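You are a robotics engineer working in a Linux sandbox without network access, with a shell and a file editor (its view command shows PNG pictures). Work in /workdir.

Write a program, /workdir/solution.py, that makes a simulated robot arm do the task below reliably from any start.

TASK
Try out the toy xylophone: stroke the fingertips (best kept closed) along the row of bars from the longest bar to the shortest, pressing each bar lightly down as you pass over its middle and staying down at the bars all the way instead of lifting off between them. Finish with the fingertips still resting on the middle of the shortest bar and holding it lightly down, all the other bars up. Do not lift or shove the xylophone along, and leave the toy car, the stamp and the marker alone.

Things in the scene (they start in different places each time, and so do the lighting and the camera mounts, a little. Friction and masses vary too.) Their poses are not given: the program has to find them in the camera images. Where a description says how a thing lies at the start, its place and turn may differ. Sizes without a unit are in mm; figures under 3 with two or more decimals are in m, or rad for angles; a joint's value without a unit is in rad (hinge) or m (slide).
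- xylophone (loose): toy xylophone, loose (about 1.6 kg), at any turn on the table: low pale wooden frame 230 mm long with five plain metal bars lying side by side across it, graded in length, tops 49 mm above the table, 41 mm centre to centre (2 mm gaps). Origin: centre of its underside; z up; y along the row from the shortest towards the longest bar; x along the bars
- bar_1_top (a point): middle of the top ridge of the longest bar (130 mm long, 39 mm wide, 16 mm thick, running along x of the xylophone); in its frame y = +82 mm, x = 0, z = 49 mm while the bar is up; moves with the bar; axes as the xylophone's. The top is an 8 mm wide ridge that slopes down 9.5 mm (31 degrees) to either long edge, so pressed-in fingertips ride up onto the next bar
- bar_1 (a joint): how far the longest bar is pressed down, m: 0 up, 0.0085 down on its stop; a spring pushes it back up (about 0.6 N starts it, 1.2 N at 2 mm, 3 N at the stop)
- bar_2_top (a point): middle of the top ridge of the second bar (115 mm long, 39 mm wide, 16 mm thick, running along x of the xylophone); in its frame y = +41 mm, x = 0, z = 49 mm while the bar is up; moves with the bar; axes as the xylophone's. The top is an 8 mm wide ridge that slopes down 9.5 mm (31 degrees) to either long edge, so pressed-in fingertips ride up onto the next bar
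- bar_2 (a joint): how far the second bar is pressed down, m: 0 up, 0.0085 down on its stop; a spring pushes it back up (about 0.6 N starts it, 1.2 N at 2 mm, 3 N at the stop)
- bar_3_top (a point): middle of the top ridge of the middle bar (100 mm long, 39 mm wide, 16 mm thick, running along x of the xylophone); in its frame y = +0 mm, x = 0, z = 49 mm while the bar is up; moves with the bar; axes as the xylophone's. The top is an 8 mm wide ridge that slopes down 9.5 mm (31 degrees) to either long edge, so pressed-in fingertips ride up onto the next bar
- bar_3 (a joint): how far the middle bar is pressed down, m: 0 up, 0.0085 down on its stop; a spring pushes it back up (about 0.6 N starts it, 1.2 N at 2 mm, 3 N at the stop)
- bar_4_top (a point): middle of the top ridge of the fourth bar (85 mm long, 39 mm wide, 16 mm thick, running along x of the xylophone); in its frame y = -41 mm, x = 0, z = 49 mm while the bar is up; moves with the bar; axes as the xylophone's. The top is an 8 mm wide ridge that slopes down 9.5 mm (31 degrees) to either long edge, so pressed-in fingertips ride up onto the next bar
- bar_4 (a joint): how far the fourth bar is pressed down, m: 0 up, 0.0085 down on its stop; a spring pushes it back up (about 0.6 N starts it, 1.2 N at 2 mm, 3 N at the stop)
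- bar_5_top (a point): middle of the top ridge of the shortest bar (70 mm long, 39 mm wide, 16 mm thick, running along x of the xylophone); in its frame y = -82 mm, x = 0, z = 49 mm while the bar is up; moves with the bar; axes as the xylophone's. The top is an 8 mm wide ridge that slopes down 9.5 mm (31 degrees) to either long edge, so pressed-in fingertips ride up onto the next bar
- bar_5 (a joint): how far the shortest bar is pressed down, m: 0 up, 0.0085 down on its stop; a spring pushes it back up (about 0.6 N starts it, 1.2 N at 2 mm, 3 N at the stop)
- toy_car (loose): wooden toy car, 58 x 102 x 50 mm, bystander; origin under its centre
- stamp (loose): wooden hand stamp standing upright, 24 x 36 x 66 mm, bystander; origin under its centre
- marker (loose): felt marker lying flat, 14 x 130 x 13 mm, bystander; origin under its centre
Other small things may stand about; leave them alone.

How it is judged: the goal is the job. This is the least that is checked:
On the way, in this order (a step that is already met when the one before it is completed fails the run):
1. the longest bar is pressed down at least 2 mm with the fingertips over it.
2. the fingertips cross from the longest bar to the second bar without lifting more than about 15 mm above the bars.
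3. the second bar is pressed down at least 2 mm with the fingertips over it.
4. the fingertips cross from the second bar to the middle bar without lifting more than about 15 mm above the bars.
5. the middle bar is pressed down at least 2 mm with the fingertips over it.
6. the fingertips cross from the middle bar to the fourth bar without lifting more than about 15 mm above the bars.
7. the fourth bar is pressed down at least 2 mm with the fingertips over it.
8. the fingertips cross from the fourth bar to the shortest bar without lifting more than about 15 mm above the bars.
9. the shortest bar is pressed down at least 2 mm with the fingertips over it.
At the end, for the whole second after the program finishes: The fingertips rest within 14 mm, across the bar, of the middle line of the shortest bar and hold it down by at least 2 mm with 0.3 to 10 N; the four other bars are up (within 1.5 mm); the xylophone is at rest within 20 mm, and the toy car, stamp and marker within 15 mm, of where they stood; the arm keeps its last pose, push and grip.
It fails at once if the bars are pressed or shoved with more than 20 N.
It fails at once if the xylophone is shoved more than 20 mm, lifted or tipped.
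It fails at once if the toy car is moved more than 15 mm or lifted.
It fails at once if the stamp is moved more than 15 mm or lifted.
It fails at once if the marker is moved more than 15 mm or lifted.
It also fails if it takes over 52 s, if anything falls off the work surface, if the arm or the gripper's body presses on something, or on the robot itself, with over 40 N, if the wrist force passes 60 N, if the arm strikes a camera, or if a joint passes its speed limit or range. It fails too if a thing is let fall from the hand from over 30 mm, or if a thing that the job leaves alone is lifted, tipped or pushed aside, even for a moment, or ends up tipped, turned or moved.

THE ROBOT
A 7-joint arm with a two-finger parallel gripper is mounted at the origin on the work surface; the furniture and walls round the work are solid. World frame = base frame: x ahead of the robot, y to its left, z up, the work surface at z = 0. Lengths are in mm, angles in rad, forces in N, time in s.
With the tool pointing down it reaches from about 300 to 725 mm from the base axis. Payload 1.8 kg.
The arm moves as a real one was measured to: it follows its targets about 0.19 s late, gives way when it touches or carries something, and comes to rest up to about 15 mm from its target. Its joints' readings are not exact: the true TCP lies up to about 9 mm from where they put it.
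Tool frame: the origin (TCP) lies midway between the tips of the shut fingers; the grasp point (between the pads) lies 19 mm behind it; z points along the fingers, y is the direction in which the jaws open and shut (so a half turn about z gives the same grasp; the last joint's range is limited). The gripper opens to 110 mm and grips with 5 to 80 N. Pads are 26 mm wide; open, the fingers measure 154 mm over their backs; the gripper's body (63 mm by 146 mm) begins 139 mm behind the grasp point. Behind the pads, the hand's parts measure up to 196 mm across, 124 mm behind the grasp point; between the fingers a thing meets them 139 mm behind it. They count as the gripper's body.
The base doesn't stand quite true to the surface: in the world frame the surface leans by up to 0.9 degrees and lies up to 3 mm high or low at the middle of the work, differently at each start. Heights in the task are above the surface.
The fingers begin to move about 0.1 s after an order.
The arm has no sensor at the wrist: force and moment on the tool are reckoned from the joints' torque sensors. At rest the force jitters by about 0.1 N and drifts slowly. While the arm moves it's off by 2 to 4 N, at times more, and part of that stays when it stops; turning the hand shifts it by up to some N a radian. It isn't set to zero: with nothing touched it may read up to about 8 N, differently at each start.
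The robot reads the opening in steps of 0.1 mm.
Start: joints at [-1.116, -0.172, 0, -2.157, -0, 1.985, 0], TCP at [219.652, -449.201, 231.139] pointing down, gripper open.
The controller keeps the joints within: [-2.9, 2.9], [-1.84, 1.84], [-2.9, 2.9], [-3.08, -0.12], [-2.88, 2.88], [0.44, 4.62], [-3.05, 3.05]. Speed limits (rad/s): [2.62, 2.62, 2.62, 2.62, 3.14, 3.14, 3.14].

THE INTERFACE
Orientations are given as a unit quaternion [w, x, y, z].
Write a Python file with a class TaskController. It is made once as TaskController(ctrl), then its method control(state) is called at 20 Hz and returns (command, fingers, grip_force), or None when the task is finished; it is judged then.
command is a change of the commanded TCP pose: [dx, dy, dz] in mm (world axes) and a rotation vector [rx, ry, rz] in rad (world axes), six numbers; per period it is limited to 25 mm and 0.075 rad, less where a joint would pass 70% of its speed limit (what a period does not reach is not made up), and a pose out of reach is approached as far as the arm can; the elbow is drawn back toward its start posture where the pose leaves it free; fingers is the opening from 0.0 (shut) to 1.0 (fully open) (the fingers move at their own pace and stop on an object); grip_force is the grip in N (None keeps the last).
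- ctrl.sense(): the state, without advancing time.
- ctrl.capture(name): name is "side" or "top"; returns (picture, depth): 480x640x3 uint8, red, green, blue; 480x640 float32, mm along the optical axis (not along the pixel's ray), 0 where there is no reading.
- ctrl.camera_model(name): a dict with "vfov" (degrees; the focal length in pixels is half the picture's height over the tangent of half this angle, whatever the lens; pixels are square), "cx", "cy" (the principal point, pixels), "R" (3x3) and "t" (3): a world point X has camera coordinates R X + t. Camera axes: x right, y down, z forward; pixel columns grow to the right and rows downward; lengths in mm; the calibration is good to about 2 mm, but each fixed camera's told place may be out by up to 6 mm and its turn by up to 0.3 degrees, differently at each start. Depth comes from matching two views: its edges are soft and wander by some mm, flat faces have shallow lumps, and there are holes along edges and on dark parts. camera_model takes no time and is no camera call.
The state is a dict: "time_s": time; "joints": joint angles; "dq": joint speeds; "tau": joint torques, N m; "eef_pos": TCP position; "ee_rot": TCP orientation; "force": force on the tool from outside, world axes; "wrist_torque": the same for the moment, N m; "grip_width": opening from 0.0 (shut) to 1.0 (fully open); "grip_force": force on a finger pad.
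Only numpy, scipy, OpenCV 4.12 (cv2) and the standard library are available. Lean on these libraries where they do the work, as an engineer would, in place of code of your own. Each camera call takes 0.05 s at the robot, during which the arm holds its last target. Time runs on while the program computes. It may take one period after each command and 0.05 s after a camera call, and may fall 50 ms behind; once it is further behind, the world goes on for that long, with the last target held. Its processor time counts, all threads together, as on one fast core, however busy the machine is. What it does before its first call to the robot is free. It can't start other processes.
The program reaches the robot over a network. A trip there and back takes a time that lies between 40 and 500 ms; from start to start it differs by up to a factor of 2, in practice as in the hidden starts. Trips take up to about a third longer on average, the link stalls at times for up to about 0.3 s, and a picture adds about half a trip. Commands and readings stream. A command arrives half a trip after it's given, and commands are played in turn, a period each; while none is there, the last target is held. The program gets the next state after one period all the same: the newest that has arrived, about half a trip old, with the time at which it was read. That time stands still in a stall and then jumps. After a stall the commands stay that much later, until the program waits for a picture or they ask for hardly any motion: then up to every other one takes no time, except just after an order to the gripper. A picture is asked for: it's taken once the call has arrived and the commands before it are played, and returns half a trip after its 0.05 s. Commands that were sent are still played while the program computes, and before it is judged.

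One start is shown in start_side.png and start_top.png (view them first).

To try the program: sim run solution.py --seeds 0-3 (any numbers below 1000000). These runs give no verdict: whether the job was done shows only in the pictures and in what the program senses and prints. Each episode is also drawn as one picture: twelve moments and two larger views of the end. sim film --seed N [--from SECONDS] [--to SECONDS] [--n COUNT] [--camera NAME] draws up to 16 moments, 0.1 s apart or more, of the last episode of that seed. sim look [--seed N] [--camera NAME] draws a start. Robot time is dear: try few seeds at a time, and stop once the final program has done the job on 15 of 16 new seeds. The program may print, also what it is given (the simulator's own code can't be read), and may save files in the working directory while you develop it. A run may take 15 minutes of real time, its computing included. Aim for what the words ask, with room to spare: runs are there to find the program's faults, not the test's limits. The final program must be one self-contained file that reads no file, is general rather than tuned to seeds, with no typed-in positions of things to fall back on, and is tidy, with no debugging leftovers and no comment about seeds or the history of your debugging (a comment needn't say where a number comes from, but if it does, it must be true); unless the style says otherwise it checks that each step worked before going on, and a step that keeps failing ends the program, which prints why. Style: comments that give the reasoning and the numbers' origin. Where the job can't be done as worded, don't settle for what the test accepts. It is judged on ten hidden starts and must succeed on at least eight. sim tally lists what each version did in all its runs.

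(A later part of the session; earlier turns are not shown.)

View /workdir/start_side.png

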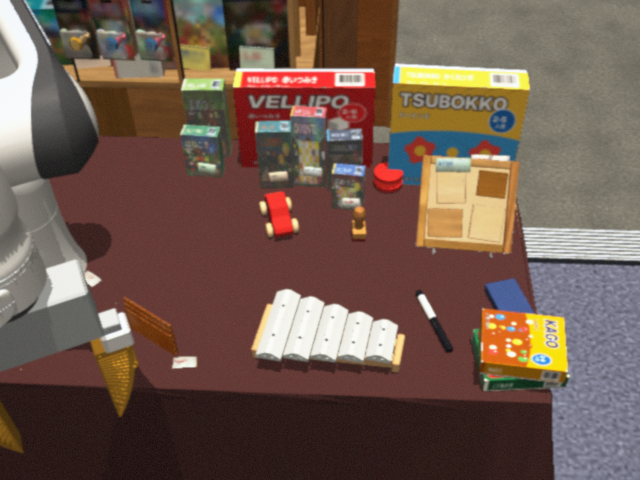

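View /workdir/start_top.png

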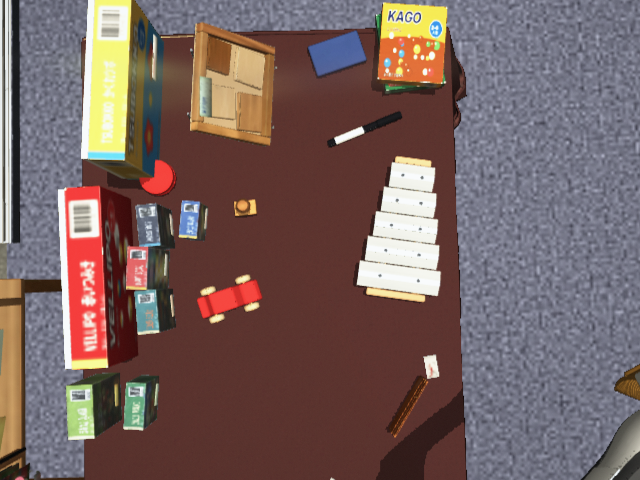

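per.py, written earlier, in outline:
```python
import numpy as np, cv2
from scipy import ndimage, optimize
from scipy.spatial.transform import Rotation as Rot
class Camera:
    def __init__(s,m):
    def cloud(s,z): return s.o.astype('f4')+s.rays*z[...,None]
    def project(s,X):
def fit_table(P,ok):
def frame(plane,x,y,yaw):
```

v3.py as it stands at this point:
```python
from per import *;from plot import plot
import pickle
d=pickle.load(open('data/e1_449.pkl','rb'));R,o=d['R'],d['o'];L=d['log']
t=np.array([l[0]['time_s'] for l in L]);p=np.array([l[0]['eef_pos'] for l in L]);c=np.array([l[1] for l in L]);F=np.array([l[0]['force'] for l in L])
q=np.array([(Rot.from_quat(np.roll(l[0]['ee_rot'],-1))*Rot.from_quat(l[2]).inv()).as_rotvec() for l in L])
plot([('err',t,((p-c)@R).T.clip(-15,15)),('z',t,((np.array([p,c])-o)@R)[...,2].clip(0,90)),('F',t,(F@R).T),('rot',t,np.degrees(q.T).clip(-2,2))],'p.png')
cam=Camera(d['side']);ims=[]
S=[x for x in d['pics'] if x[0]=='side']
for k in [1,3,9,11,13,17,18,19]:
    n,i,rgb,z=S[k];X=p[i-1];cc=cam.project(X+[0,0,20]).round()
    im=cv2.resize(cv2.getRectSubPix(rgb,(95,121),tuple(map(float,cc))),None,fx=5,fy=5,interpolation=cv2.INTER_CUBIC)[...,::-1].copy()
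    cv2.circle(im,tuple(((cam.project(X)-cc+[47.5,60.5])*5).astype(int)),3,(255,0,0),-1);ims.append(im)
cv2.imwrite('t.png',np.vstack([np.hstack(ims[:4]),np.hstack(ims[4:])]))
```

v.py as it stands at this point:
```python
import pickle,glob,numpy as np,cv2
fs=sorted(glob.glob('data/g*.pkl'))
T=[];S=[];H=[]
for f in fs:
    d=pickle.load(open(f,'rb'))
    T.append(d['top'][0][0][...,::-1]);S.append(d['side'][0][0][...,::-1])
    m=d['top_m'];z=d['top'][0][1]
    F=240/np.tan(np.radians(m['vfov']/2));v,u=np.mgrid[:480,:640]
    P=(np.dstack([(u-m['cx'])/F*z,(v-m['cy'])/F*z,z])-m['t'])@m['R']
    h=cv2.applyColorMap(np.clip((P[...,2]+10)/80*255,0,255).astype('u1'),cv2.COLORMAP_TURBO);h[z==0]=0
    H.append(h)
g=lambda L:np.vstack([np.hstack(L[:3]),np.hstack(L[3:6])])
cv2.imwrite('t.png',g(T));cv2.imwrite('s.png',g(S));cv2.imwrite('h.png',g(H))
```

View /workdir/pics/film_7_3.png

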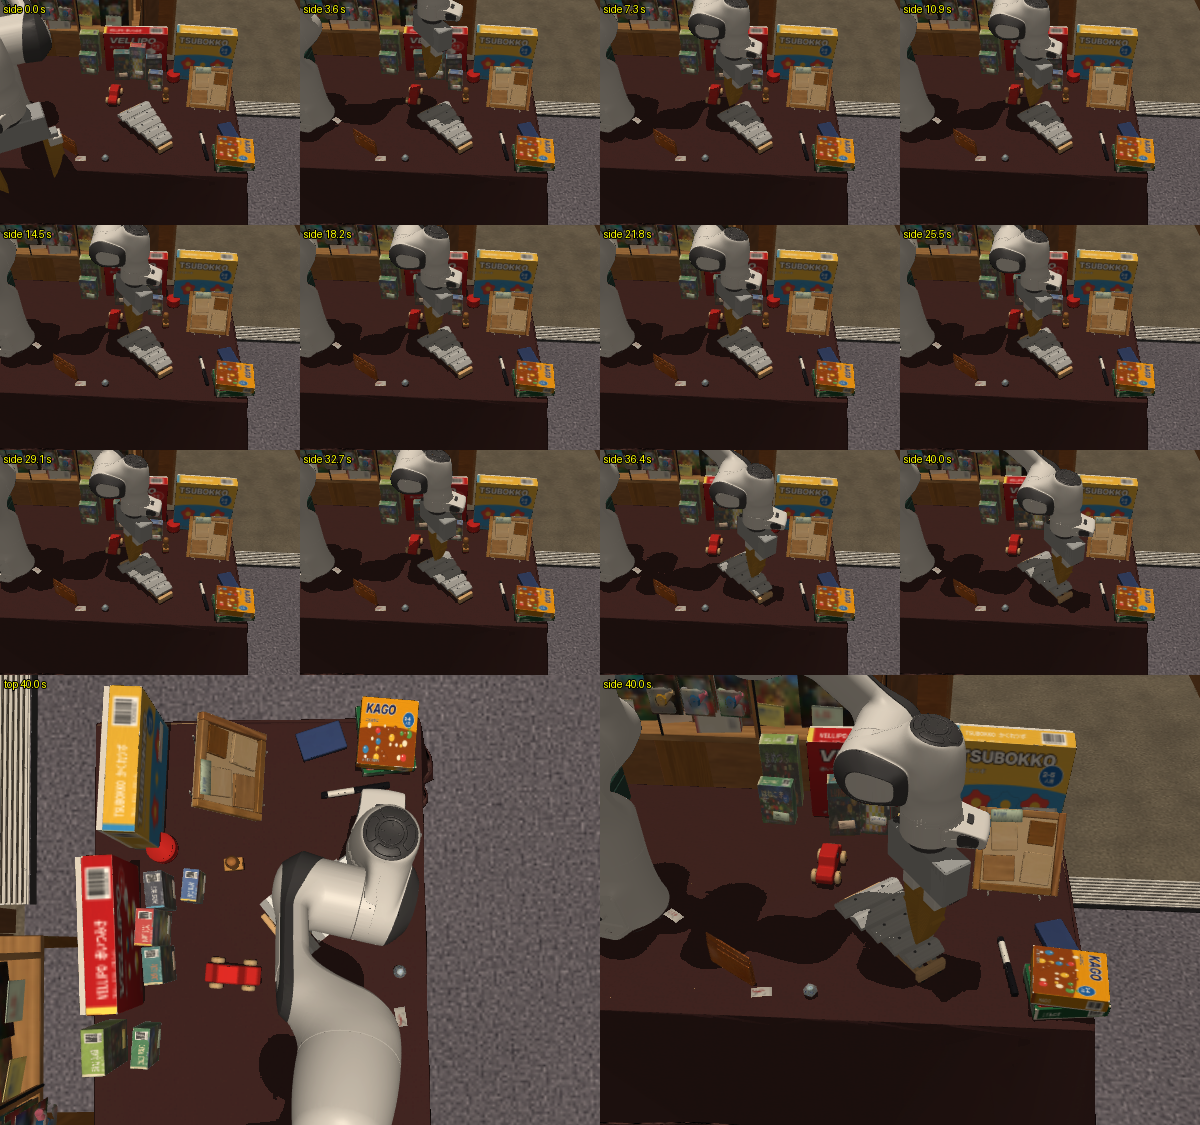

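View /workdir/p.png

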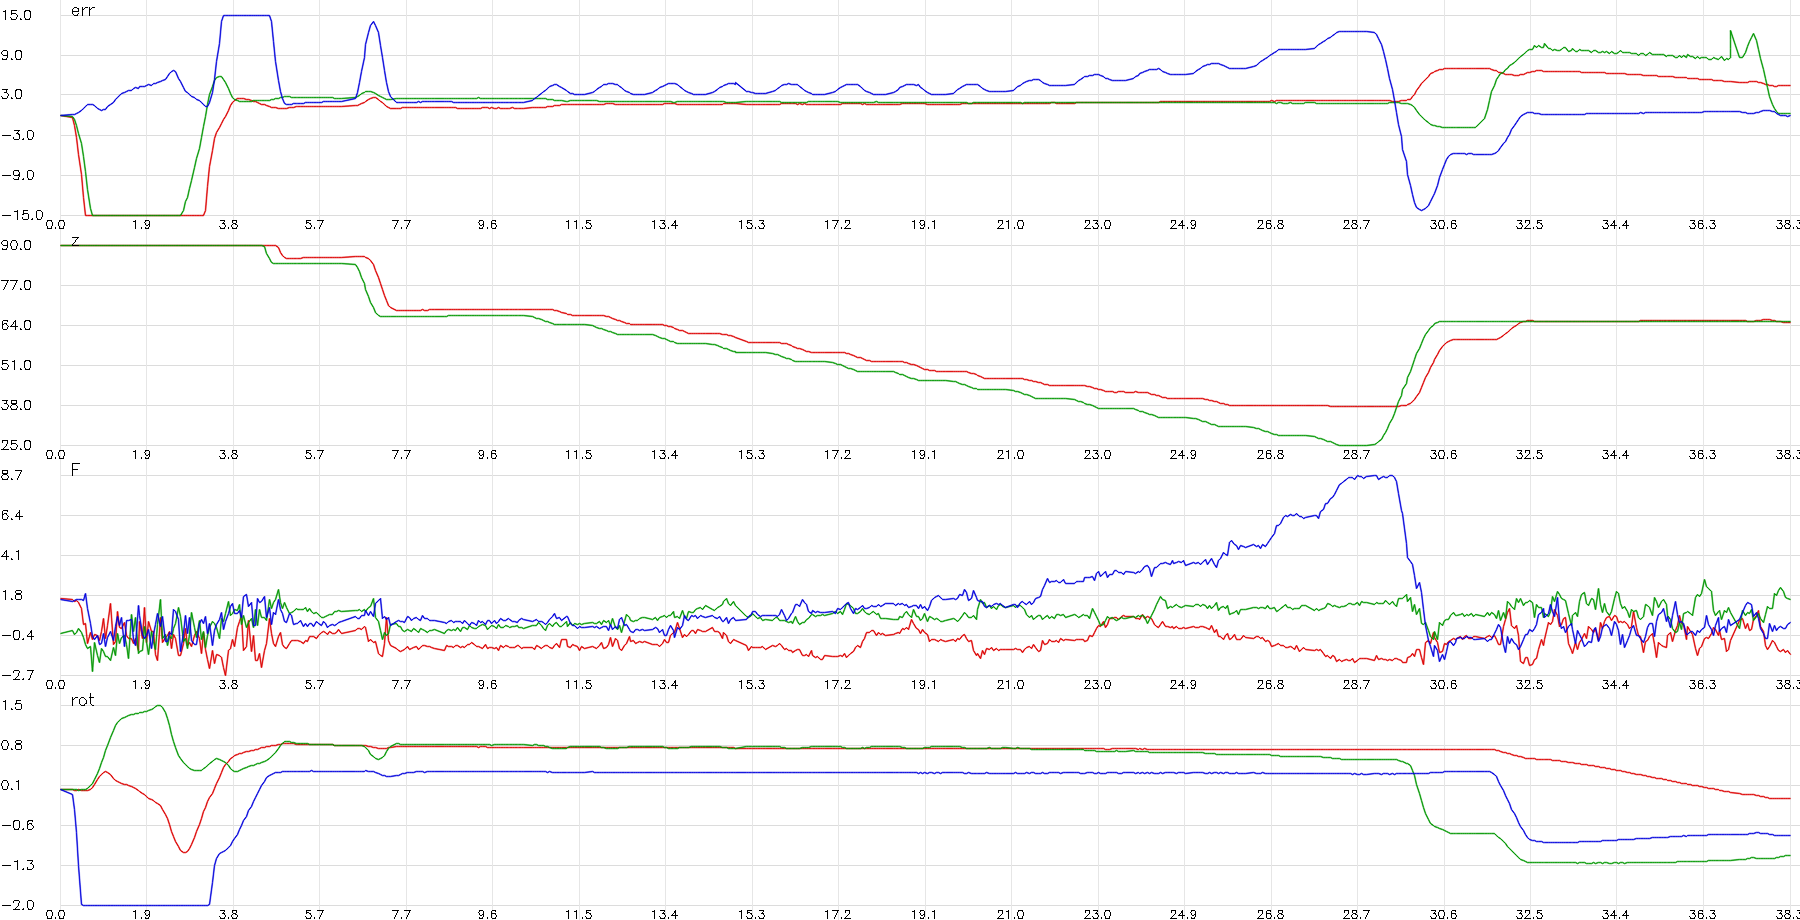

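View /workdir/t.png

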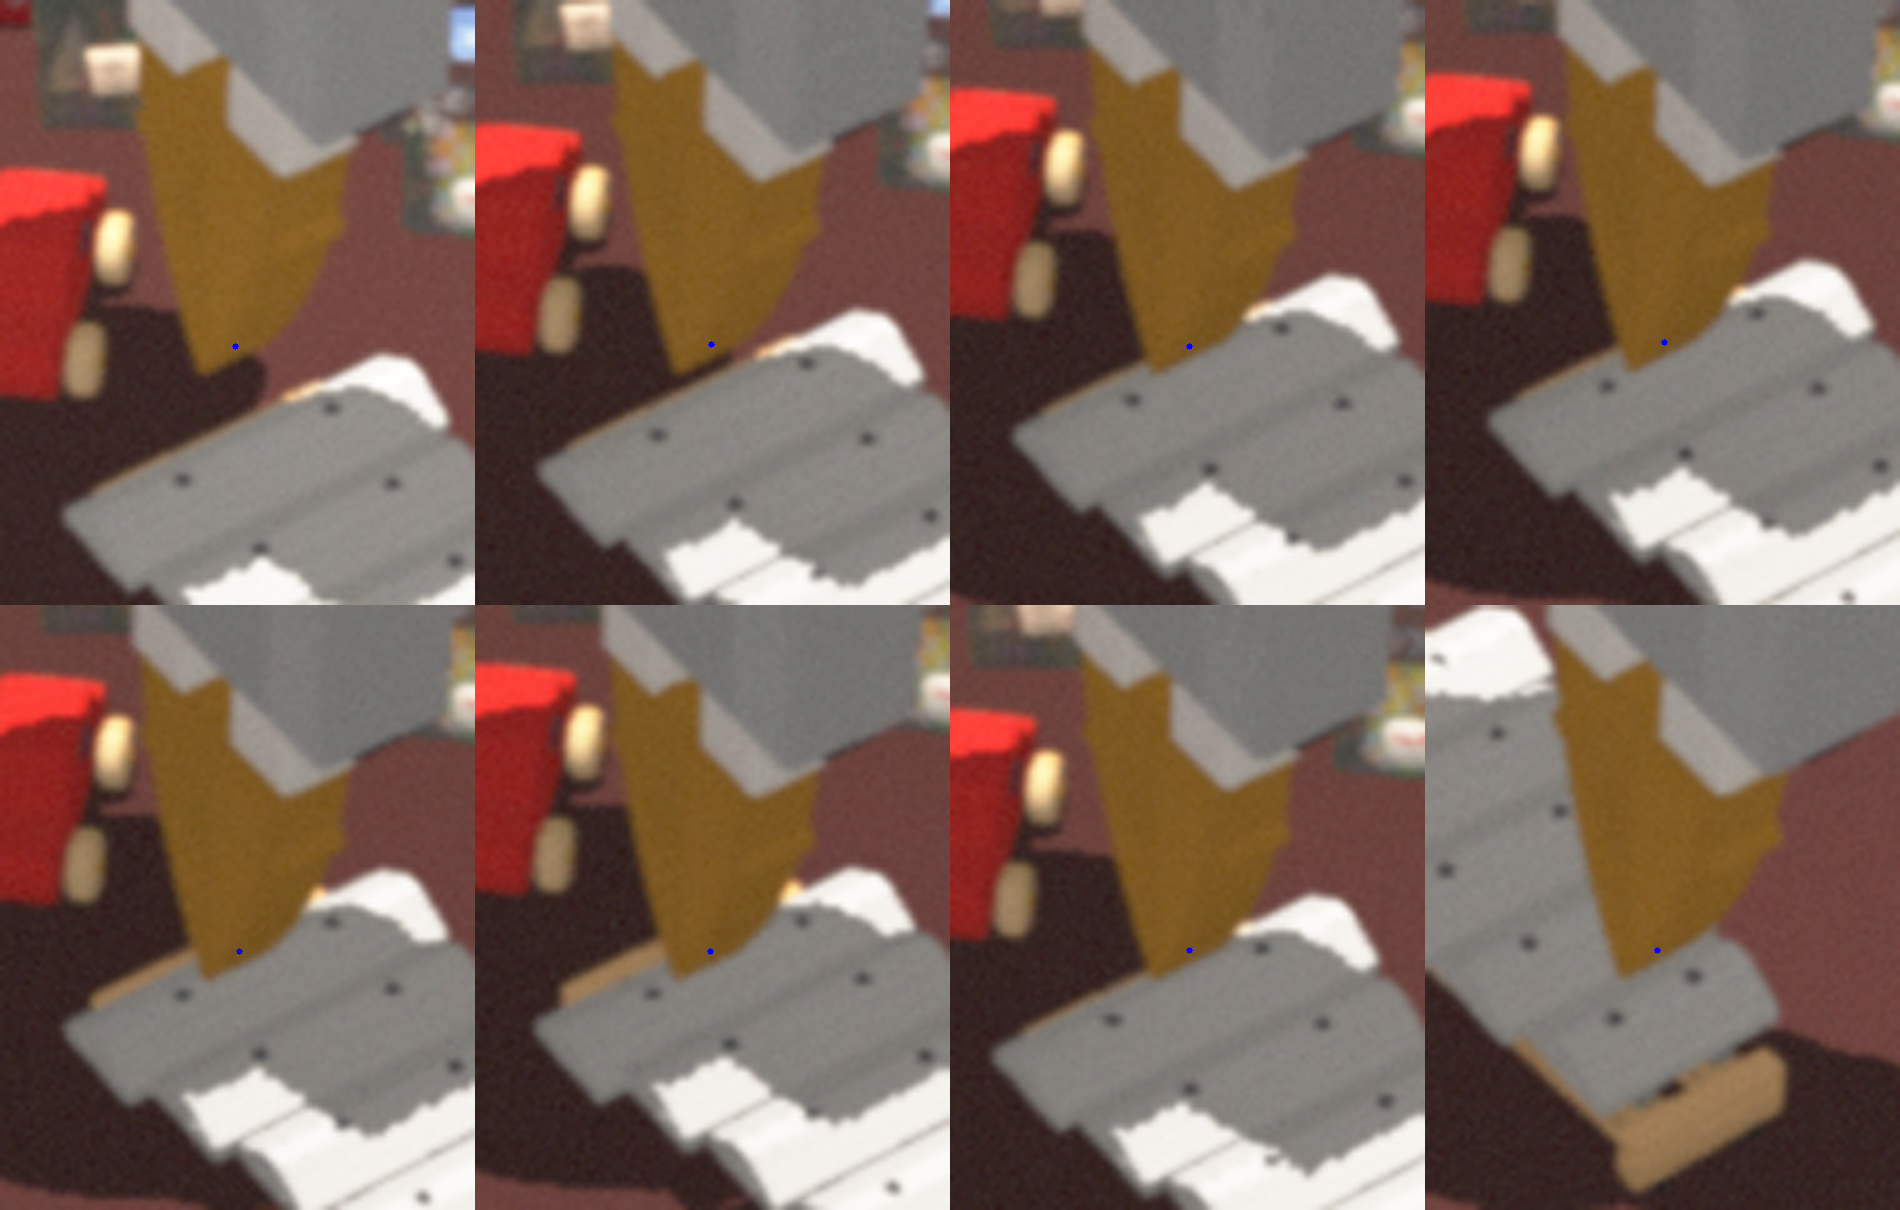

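```bash
cd /workdir; cat > v4.py <<'E'
from per import *
import pickle
d=pickle.load(open('data/e1_449.pkl','rb'));R,o=d['R'],d['o'];L=d['log']
cam=Camera(d['side']);top=Camera(d['top'])
S=[x for x in d['pics'] if x[0]=='side']
def blob(rgb):
    g=np.log(rgb.astype('f4').mean(2)+5)
    g=cv2.GaussianBlur(g,(0,0),.6)
    return cv2.morphologyEx(g,cv2.MORPH_BLACKHAT,np.ones((7,7),'u1'))
def peak(B,uv,r):
    u,v=np.round(uv).astype(int);w=B[v-r:v+r+1,u-r:u+r+1];j,i=np.unravel_index(w.argmax(),w.shape);u+=i-r;v+=j-r
    w=B[v-2:v+3,u-2:u+3];m=w.max();w=np.maximum(w-.4*m,0);j,i=ndimage.center_of_mass(w);return np.array([u+i-2,v+j-2]),m
pins=np.array([[s*.23*l,y,49] for y,l in zip(BAR_Y,BAR_L) for s in(-1,1)])
B=blob(d['pics'][0][2])
for X in pins:
    uv,m=peak(B,top.project(R@X+o),3);r=np.r_[(uv-top.c)/top.f,1]@top.R;oo=R.T@(top.o-o);r=R.T@r
    print(X,(oo+r*(49-oo[2])/r[2]).round(1),m)
B=blob(S[0][2]);uv0=cam.project(pins@R.T+o);ref=np.array([peak(B,u,5)[0] for u in uv0]);print((ref-uv0).round(1))
dn=cam.project((pins-[0,0,1])@R.T+o)-uv0
pts=[]
for n,i,rgb,z in S[1:]:
    B=blob(rgb);st=L[i-1][0];X=st['eef_pos']
    print((R.T@(X-o)).round(1),np.array([(peak(B,u+3*k,3)[0]-u)@k/(k@k) for u,k in zip(ref,dn)]).round(1))
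    hsv=cv2.cvtColor(rgb,cv2.COLOR_RGB2HSV);m=(hsv[...,0]>12)&(hsv[...,0]<28)&(hsv[...,1]>150)&(z>0)
    m=cv2.erode(m.astype('u1'),np.ones((3,3),'u1'))>0
    Q=(cam.cloud(z)[m]-X)@Rot.from_quat(np.roll(st['ee_rot'],-1)).as_matrix();pts.append(Q[(abs(Q[:,:2])<60).all(1)&(Q[:,2]<10)])
Q=np.vstack(pts);ims=[]
for s in range(0,80,10):
    im=np.full((480,480,3),255,'u1');q=Q[(-Q[:,2]>s-3)&(-Q[:,2]<s+3)]
    for g in range(0,480,40):im[g]=220;im[:,g]=220
    im[240]=0;im[:,240]=0
    for a in q:cv2.circle(im,(int(240+4*a[0]),int(240+4*a[1])),1,(0,0,200))
    cv2.putText(im,str(s),(5,20),0,.7,(0,0,0));ims.append(im)
cv2.imwrite('t.png',np.vstack([np.hstack(ims[:4]),np.hstack(ims[4:])]))
print(hsv[tuple(cam.project(X+[0,0,25]).astype(int)[::-1])], (cam.o-X)@Rot.from_quat(np.roll(st['ee_rot'],-1)).as_matrix())
E
python3 v4.py
```

View /workdir/t.png

```text
[-29.9  82.   49. ] [-28.3  80.9  49. ] 0.52012634
[29.9 82.  49. ] [33. 80. 49.] 0.5462332
[-26.45  41.    49.  ] [-25.2  39.5  49. ] 0.56910133
[26.45 41.   49.  ] [27.7 39.1 49. ] 0.64227724
[-23.   0.  49.] [-22.   -0.9  49. ] 0.60838985
[23.  0. 49.] [24.3 -1.8 49. ] 0.5886555
[-19.55 -41.    49.  ] [-19.1 -42.2  49. ] 0.52211237
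[ 19.55 -41.    49.  ] [ 19.5 -42.9  49. ] 0.55993414
[-16.1 -82.   49. ] [-15.4 -82.7  49. ] 0.5464163
[ 16.1 -82.   49. ] [ 15.  -83.1  49. ] 0.6131649
[[3.7 2.3]
 [4.5 2.7]
 [3.4 2.4]
 [3.8 2.6]
 [3.5 2.4]
 [3.2 2.9]
 [2.8 2.3]
 [2.7 2.7]
 [2.6 2. ]
 [1.9 2.9]]
[ 1.3 84.5 86.1] [-0.1 -0.6 -0.9 -0.2  0.7 -0.8 -0.1 -0.  -0.1 -0. ]
[-0.2 82.  68.9] [-0.  -0.4 -0.4 -0.1 -0.6 -0.7 -0.  -0.   0.  -0. ]
[-0.1 82.1 68.9] [ 0.1 -0.4 -0.4  0.  -1.1 -0.8 -0.  -0.1 -0.  -0. ]
[ 0.4 81.7 67.1] [-0.  -0.3 -0.3 -0.2 -1.8 -0.7 -0.  -0.   0.  -0.1]
[ 0.4 81.6 64.1] [-0.  -0.3 -0.4 -0.2 -5.1 -0.8 -0.  -0.   0.  -0. ]
[ 0.4 81.6 61.1] [-0.  -0.3 -0.3 -0.1 -4.1 -0.8 -0.1 -0.  -0.  -0. ]
[ 0.4 81.6 58.2] [ 0.1 -0.3 -0.4 -0.1 -1.6 -0.8 -0.   0.   0.  -0. ]
[ 0.3 81.6 55.1] [-0.  -0.5 -0.3 -0.2 -2.4 -0.7 -0.   0.   0.1 -0.1]
[ 0.3 81.6 52.1] [-0.  -0.3 -0.3 -0.1 -1.6 -0.8  0.  -0.   0.  -0. ]
[ 0.3 81.6 49.1] [ 0.  -0.3 -0.3 -0.2 -2.  -0.6 -0.   0.  -0.  -0. ]
[ 0.3 81.5 46.5] [ 0.5 -0.1 -0.4 -0.2 -2.4 -0.7 -0.   0.   0.  -0.1]
[ 0.4 81.5 44.4] [ 2.4  2.  -0.3 -0.1 -2.1 -0.7  0.   0.   0.  -0. ]
[ 0.5 81.6 42.2] [ 4.6  3.8 -0.5 -0.  -1.9 -0.7 -0.   0.   0.  -0. ]
[ 0.5 81.6 40.1] [ 6.7  5.9 -0.3 -0.2 -1.8 -0.7  0.   0.   0.  -0. ]
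[ 0.6 81.6 38. ] [ 8.8  7.6 -0.4 -0.1 -2.2 -0.6  0.   0.  -0.  -0.1]
[ 0.6 81.6 37.8] [ 8.7  7.7 -0.3  0.  -1.8 -0.8  0.   0.1  0.  -0. ]
[ 0.6 81.6 37.6] [ 8.8  7.8 -0.3 -0.  -2.  -0.8 -0.   0.   0.1 -0. ]
[ 5.8 77.7 59.2] [-0.1 -0.4 -0.3 -0.1  0.4 -0.6  0.   0.  -0.  -0.1]
[  3.3 -84.2  64.9] [-0.2 -0.1  1.3 -0.1  0.  -0.8  0.1  0.7  0.5  0.3]
[ 17 185 132] [-526.52881376  637.97359556 -933.38666617]
```

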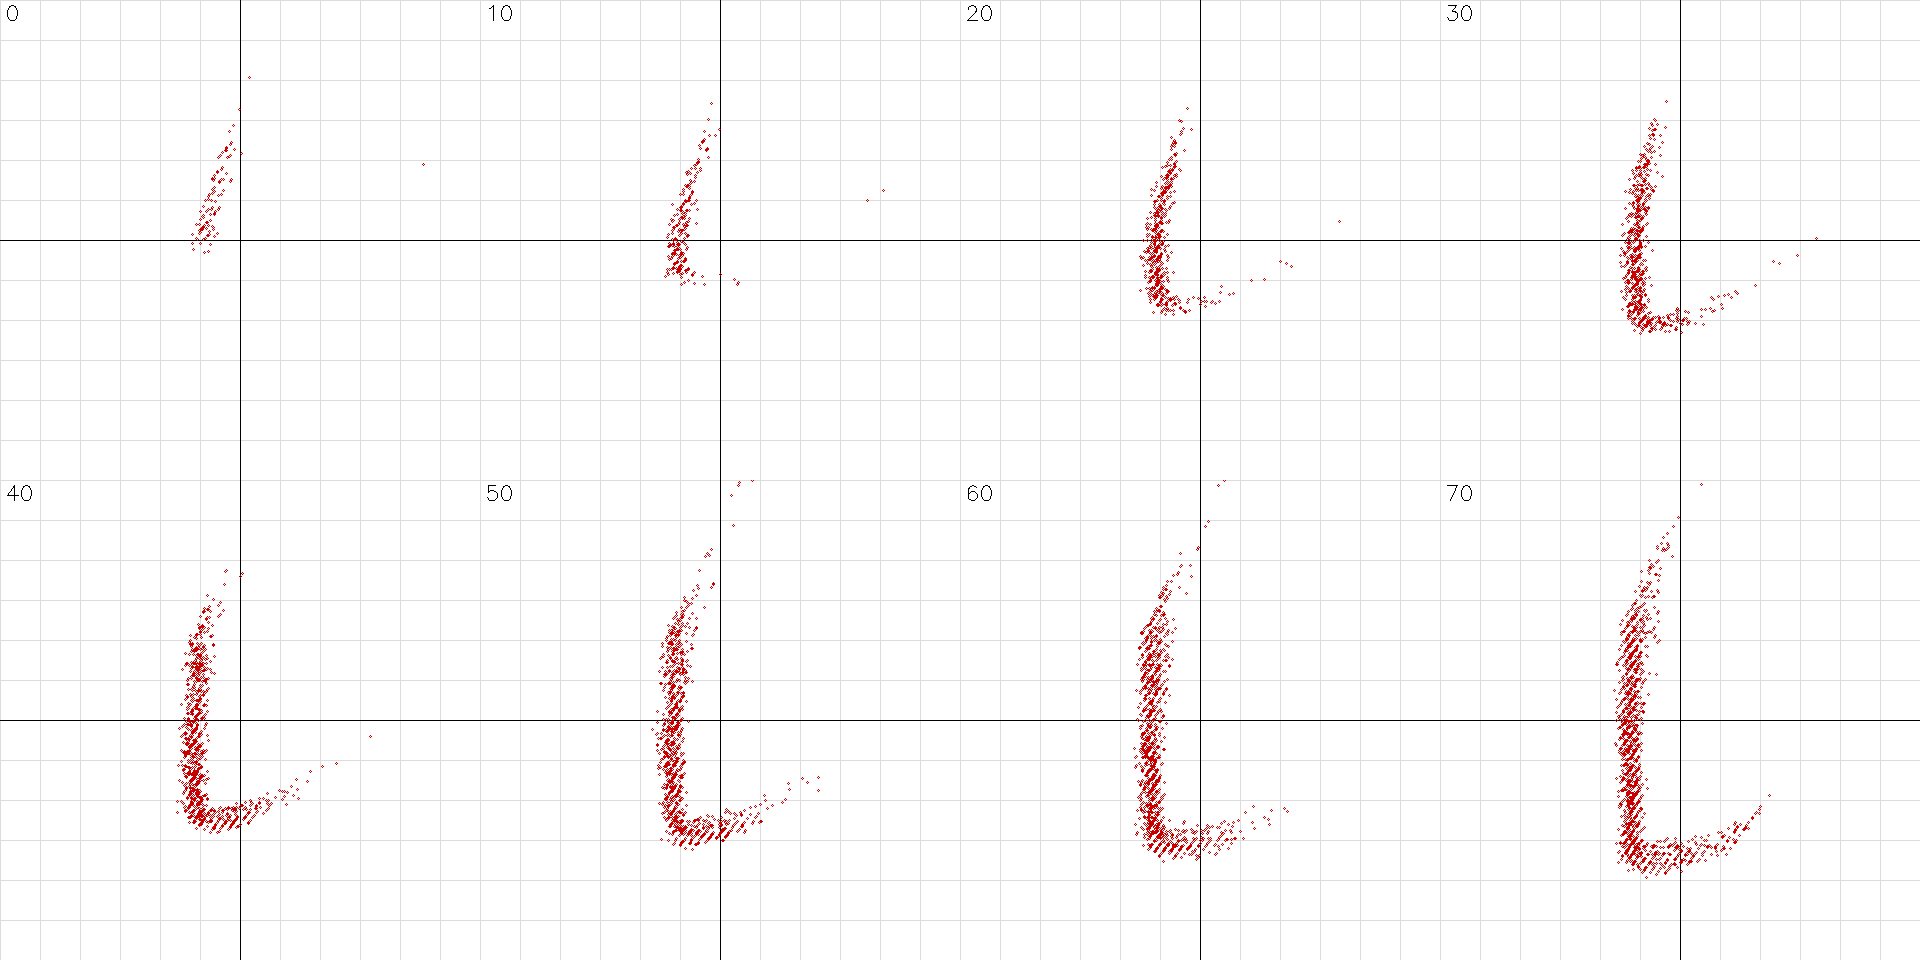

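```bash
cd /workdir; cat > v5.py <<'E'
from per import *
import pickle,glob
d=pickle.load(open('data/e1_449.pkl','rb'));R,o=d['R'],d['o'];L=d['log']
cam=Camera(d['side'])
S=[x for x in d['pics'] if x[0]=='side']
def prof(y): return 49-np.maximum(abs(y)-4,0)*9.5/15.5
def fit(cam,z,R,o):
    Q=((cam.cloud(z)-o)@R)[z>0];Q=Q[(abs(Q[:,0])<80)&(abs(Q[:,1])<120)&(Q[:,2]>20)]
    return Q
o2=o+np.array([7,-1,-9.])
def heights(z,rgb):
    Q=(cam.cloud(z)-o2)@R;out=[]
    fin=cv2.dilate(((Q[...,2]>60)|(z==0)&False).astype('u1'),np.ones((7,7),'u1'))>0
    for y,l in zip(BAR_Y,BAR_L):
        m=(z>0)&~fin&(abs(Q[...,0])<l/2-6)&(abs(Q[...,1]-y)<13)&(Q[...,2]>25)&(rgb[...,2]>.7*rgb[...,0])
        out.append((np.median(Q[m][:,2]-prof(Q[m][:,1]-y)),m.sum()))
    return np.array(out)
h0=heights(S[0][3],S[0][2]);print(h0.T)
for n,i,rgb,z in S[1:]:
    h=heights(z,rgb);print((R.T@(L[i-1][0]['eef_pos']-o)).round(1),(h0-h)[:,0].round(1),h[:,1])
a=(S[5][3]-S[6][3]).clip(-10,10);b=(S[0][3]-S[6][3]).clip(-10,10)
cv2.imwrite('t.png',np.hstack([cv2.applyColorMap((cv2.GaussianBlur(x,(0,0),3)*30+128).clip(0,255).astype('u1'),cv2.COLORMAP_TURBO) for x in(a,b)]))
E
python3 v5.py
```

View /workdir/t.png

```text
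[[-8.87747228e-01 -3.51474238e-01 -2.70123078e+00 -1.55769134e+00
  -3.35012722e+00]
 [ 7.26000000e+02  8.50000000e+02  5.39000000e+02  5.61000000e+02
   4.77000000e+02]]
[ 1.3 84.5 86.1] [-0.6  0.5 -1.3  0.8 -0.9] [520. 703. 526. 528. 494.]
[-0.2 82.  68.9] [ 0.2 -0.1  0.1 -0.1  1.1] [734. 761. 608. 539. 410.]
[-0.1 82.1 68.9] [-0.2  0.5  0.5 -0.2  0.5] [679. 805. 665. 502. 542.]
[ 0.4 81.7 67.1] [-0.   0.5 -0.6  0.5  0.3] [782. 697. 661. 551. 415.]
[ 0.4 81.6 64.1] [ 2.1  0.4 -0.2  1.1 -0.4] [639. 734. 506. 591. 459.]
[ 0.4 81.6 61.1] [-0.4  1.8  0.8  0.  -0.9] [739. 654. 571. 573. 413.]
[ 0.4 81.6 58.2] [ 1.2  1.1  0.1  0.2 -0.7] [496. 742. 509. 532. 519.]
[ 0.3 81.6 55.1] [ 0.7  1.   0.9  0.3 -0.8] [568. 730. 575. 444. 490.]
[ 0.3 81.6 52.1] [ 0.1  1.   0.6  1.2 -0.2] [525. 792. 570. 599. 452.]
[ 0.3 81.6 49.1] [-0.1  0.1 -0.8 -0.1 -1.1] [522. 809. 544. 441. 378.]
[ 0.3 81.5 46.5] [ 1.5  0.6  0.  -0.2  0.3] [509. 650. 640. 562. 492.]
[ 0.4 81.5 44.4] [ 2.4 -0.8 -0.9 -0.4  0.9] [613. 662. 687. 600. 400.]
[ 0.5 81.6 42.2] [ 4.4  0.3 -0.2  0.1  0.8] [576. 684. 544. 479. 517.]
[ 0.5 81.6 40.1] [6.9 1.  0.3 0.4 0.2] [576. 786. 577. 476. 437.]
[ 0.6 81.6 38. ] [ 9.6  1.3 -0.8  0.6  1.3] [538. 691. 590. 437. 465.]
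[ 0.6 81.6 37.8] [ 8.2  1.2 -1.2 -0.1 -0.9] [545. 801. 567. 530. 490.]
[ 0.6 81.6 37.6] [ 7.9  0.  -0.   1.  -0.1] [566. 772. 584. 557. 443.]
[ 5.8 77.7 59.2] [ 0.8  0.1 -0.6  0.1  0.1] [735. 655. 698. 539. 413.]
[  3.3 -84.2  64.9] [ 1.5  2.2  0.1 -0.1 -0.1] [628. 805. 431. 273. 445.]
```

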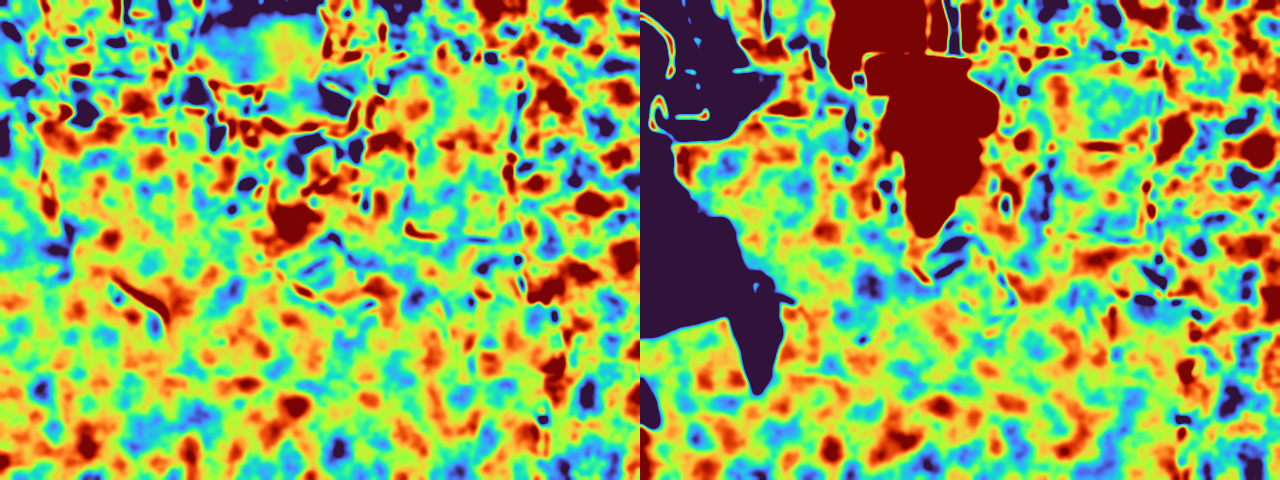

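```bash
cd /workdir; cat > solution.py <<'E'
"""Stroke the shut fingertips along a toy xylophone, longest bar to shortest.

1. The top camera finds the xylophone; the side camera refines its pose.
2. The side camera also finds the fingertips. With hand and bars measured in the
   same camera, its calibration error and the arm's reading error drop out.
3. The fingertips go down on the longest bar and travel along the row at one
   height, just below the ridges, so that each bar in turn gives way under them.
4. The bars' 1 to 3 N are lost in the force reading of the moving arm, so each
   press is measured with the side camera's depth, and the height put right.

Lengths are in mm. "Row frame" is the xylophone's own frame, as in the task.
"""
import cv2
import numpy as np
from scipy.spatial.transform import Rotation

PERIOD = 0.05

# The xylophone, from the task's description.
BAR_Y = np.array([82.0, 41.0, 0.0, -41.0, -82.0])
BAR_LENGTH = np.array([130.0, 115.0, 100.0, 85.0, 70.0])
BAR_WIDTH = 39.0
RIDGE_Z = 49.0
RIDGE_HALF_WIDTH = 4.0
FLANK_SLOPE = 9.5 / 15.5
# Each ridge carries two dark pins; their spacing was measured in a top picture.
PINS = np.array([[side * (length / 4 - 2), y, RIDGE_Z]
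                 for y, length in zip(BAR_Y, BAR_LENGTH) for side in (-1, 1)])

# A press counts from 2 mm and the bar meets its stop at 8.5 mm: aim between the
# two (about 2 N), and accept only what leaves room for the measuring noise.
PRESS = 5.0
PRESS_OK = (3.7, 6.8)
PAD_HALF_WIDTH = 13.0       # pads are 26 mm wide
HOVER = 25.0                # above the ridges; camera and arm errors add to under 20 mm
STROKE_SPEED = 12.0         # mm/s, slow enough for the position loop to keep up
GRIP = 30.0                 # N, well above the forces of the stroke: the jaws stay shut

# Position loop. The arm is 0.19 s late and the link adds about 0.1 s; a gain of
# half the inverse of that lag is about the most that settles without ringing.
LAG = 0.3
GAIN = 1.6
TRIM_LIMIT = 22.0           # 15 mm of resting error, and some give under a press
FORCE_LIMIT = 13.0          # N; 20 N is forbidden and the reading is off by up to 4 N


class Failure(Exception):
    """A step did not work and cannot be put right."""


class Camera:
    """Pinhole model of one of the fixed cameras."""

    def __init__(self, model):
        self.R, self.t = np.array(model["R"]), np.array(model["t"])
        self.focal = 240 / np.tan(np.radians(model["vfov"]) / 2)
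        self.centre = np.array([model["cx"], model["cy"]])
        self.position = -self.R.T @ self.t
        self.rays = self.ray(np.dstack(np.meshgrid(np.arange(640), np.arange(480))))

    def ray(self, pixel):
        """World direction through a pixel, per mm of depth."""
        return ((pixel - self.centre) / self.focal) @ self.R[:2] + self.R[2]

    def project(self, point):
        local = point @ self.R.T + self.t
        return self.centre + self.focal * local[..., :2] / local[..., 2:]

    def cloud(self, depth, window=np.s_[:, :]):
        """World point of each pixel in the window; NaN where depth has a hole."""
        depth = np.where(depth[window] > 0, depth[window], np.nan)
        return self.position + self.rays[window] * depth[..., None]

    def cast(self, pixel, point, normal):
        """Where the rays through the pixels meet a plane."""
        ray = self.ray(pixel)
        return self.position + ray * ((point - self.position) @ normal / (ray @ normal))[..., None]

    def window(self, points, margin):
        """Slices of the part of the picture that holds the given world points."""
        pixels = self.project(points)
        low = np.maximum(pixels.min(axis=0) - margin, 0).astype(int)
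        high = (pixels.max(axis=0) + margin).astype(int)
        return np.s_[low[1]:high[1], low[0]:high[0]]


class Row:
    """Pose of the xylophone: turned by `yaw`, on a surface with the given normal."""

    def __init__(self, origin, normal, yaw):
        across = np.cross(normal, [np.cos(yaw), np.sin(yaw), 0.0])
        across /= np.linalg.norm(across)
        self.axes = np.column_stack([np.cross(across, normal), across, normal])
        self.origin, self.normal, self.yaw = origin, normal, yaw

    def to_world(self, point):
        return self.origin + np.asarray(point, float) @ self.axes.T

    def to_row(self, point):
        return (point - self.origin) @ self.axes


def fit_surface(cloud):
    """A point on the work surface and its normal, by trimmed least squares."""
    points = cloud[::4, ::4].reshape(-1, 3)
    points = points[abs(points[:, 2]) < 25]
    if len(points) < 1000:
        raise Failure("the work surface is not in view")
    design = np.column_stack([points[:, :2], np.ones(len(points))])
    plane = np.array([0.0, 0.0, np.median(points[:, 2])])
    for tolerance in (10, 7, 5, 5, 5):
        near = abs(points[:, 2] - design @ plane) < tolerance
        plane = np.linalg.lstsq(design[near], points[near, 2], rcond=None)[0]
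    normal = np.array([-plane[0], -plane[1], 1.0])
    return np.array([0.0, 0.0, plane[2]]), normal / np.linalg.norm(normal)


def greyness(picture):
    """Weakest over strongest colour: near 1 on the bars, 0.3 on the ochre fingers."""
    return 1 - cv2.cvtColor(picture, cv2.COLOR_RGB2HSV)[..., 1] / np.float32(255)


def find_row(camera, picture, depth):
    """Find the bars from above: a colourless patch of the right height and outline."""
    cloud = camera.cloud(depth)
    surface, normal = fit_surface(cloud)
    height = (cloud - surface) @ normal
    mask = (abs(height - 45) < 15) & (greyness(picture) > 0.7)
    mask = cv2.morphologyEx(mask.astype(np.uint8), cv2.MORPH_CLOSE, np.ones((5, 5), np.uint8))
    count, labels, stats, _ = cv2.connectedComponentsWithStats(mask)

    # Centroid, and spread along x and y, of five rectangles of the bars' sizes.
    weights = BAR_LENGTH / BAR_LENGTH.sum()
    centroid_y = weights @ BAR_Y
    spread = np.sqrt([weights @ BAR_LENGTH ** 2 / 12,
                      weights @ (BAR_Y - centroid_y) ** 2 + BAR_WIDTH ** 2 / 12])
    outline_z = 44.0        # halfway up the flanks
    for label in 1 + np.flatnonzero(stats[1:count, cv2.CC_STAT_AREA] > 2000):
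        pixels = np.argwhere(labels == label)[:, ::-1]
        points = camera.cast(pixels, surface + outline_z * normal, normal)
        centroid = points.mean(axis=0)
        variances, directions = np.linalg.eigh(np.cov(points.T))
        if np.abs(np.sqrt(variances[1:]) - spread).max() > 4:
            continue
        along = directions[:, 2]
        # The patch's thin tail is the short end; y points away from it.
        if np.mean(((points - centroid) @ along) ** 3) > 0:
            along = -along
        origin = centroid - centroid_y * along - outline_z * normal
        return Row(origin, normal, np.arctan2(-along[0], along[1]))
    raise Failure("no xylophone found in the top picture")


def pin_shift(camera, picture, row, reach):
    """Pixel shift from where `row` puts the ten pins to where they are seen."""
    brightness = cv2.GaussianBlur(np.log(picture.mean(axis=2, dtype=np.float32) + 5), (0, 0), 0.6)
    # Small dark spots; in log brightness they are as strong in shade as in light.
    spots = cv2.morphologyEx(brightness, cv2.MORPH_BLACKHAT, np.ones((5, 5), np.uint8))
    spots = np.minimum(spots, 0.25)     # so that one black feature cannot outvote the pins
    size = (2 * reach + 1, 2 * reach + 1)
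    votes = np.mean([cv2.getRectSubPix(spots, size, (float(u), float(v)))
                     for u, v in camera.project(row.to_world(PINS))], axis=0)
    return votes


def refine_row(camera, shots, row):
    """Restate the xylophone's pose as the side camera sees it."""
    surfaces = [fit_surface(camera.cloud(depth)) for _, depth in shots]
    surface, normal = np.mean(surfaces, axis=0)
    # Each camera's tilt error is its own, so their mean is nearer the truth.
    mean_normal = (normal + row.normal) / np.linalg.norm(normal + row.normal)
    row = Row(row.origin + ((surface - row.origin) @ normal) * normal, mean_normal, row.yaw)
    return row
E
cat > v6.py <<'E'
from solution import *
import pickle,glob
ims=[]
for f in sorted(glob.glob('data/g*.pkl')):
    d=pickle.load(open(f,'rb'));T,S=Camera(d['top_m']),Camera(d['side_m'])
    r=find_row(T,*d['top'][0]);r2=refine_row(S,d['side'],r)
    v=pin_shift(S,d['side'][0][0],r2,14);print(r.origin.round(1),np.degrees(r.yaw),v.max(),np.array(np.unravel_index(v.argmax(),v.shape))-14)
    ims.append(cv2.resize((v*1000).clip(0,255).astype('u1'),None,fx=10,fy=10,interpolation=0))
cv2.imwrite('t.png',np.hstack(ims))
E
python3 v6.py
```

View /workdir/t.png

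```text
[501.2 -56.5   2.8] 38.452363049730735 0.22786292 [-2  3]
[518.4 -61.8   5.5] 129.8921478564811 0.19766457 [-1 -3]
[592.8 -89.2  -3.1] 174.1291477948279 0.21805349 [4 5]
[540.3 -51.    1.2] -2.1196604792724907 0.10226015 [-2  0]
[ 4.733e+02 -8.680e+01 -2.000e-01] -134.88409817422428 0.21295103 [3 1]
[ 570.  -170.8  -11.6] 89.81204522115085 0.19328031 [ 1 -1]
```

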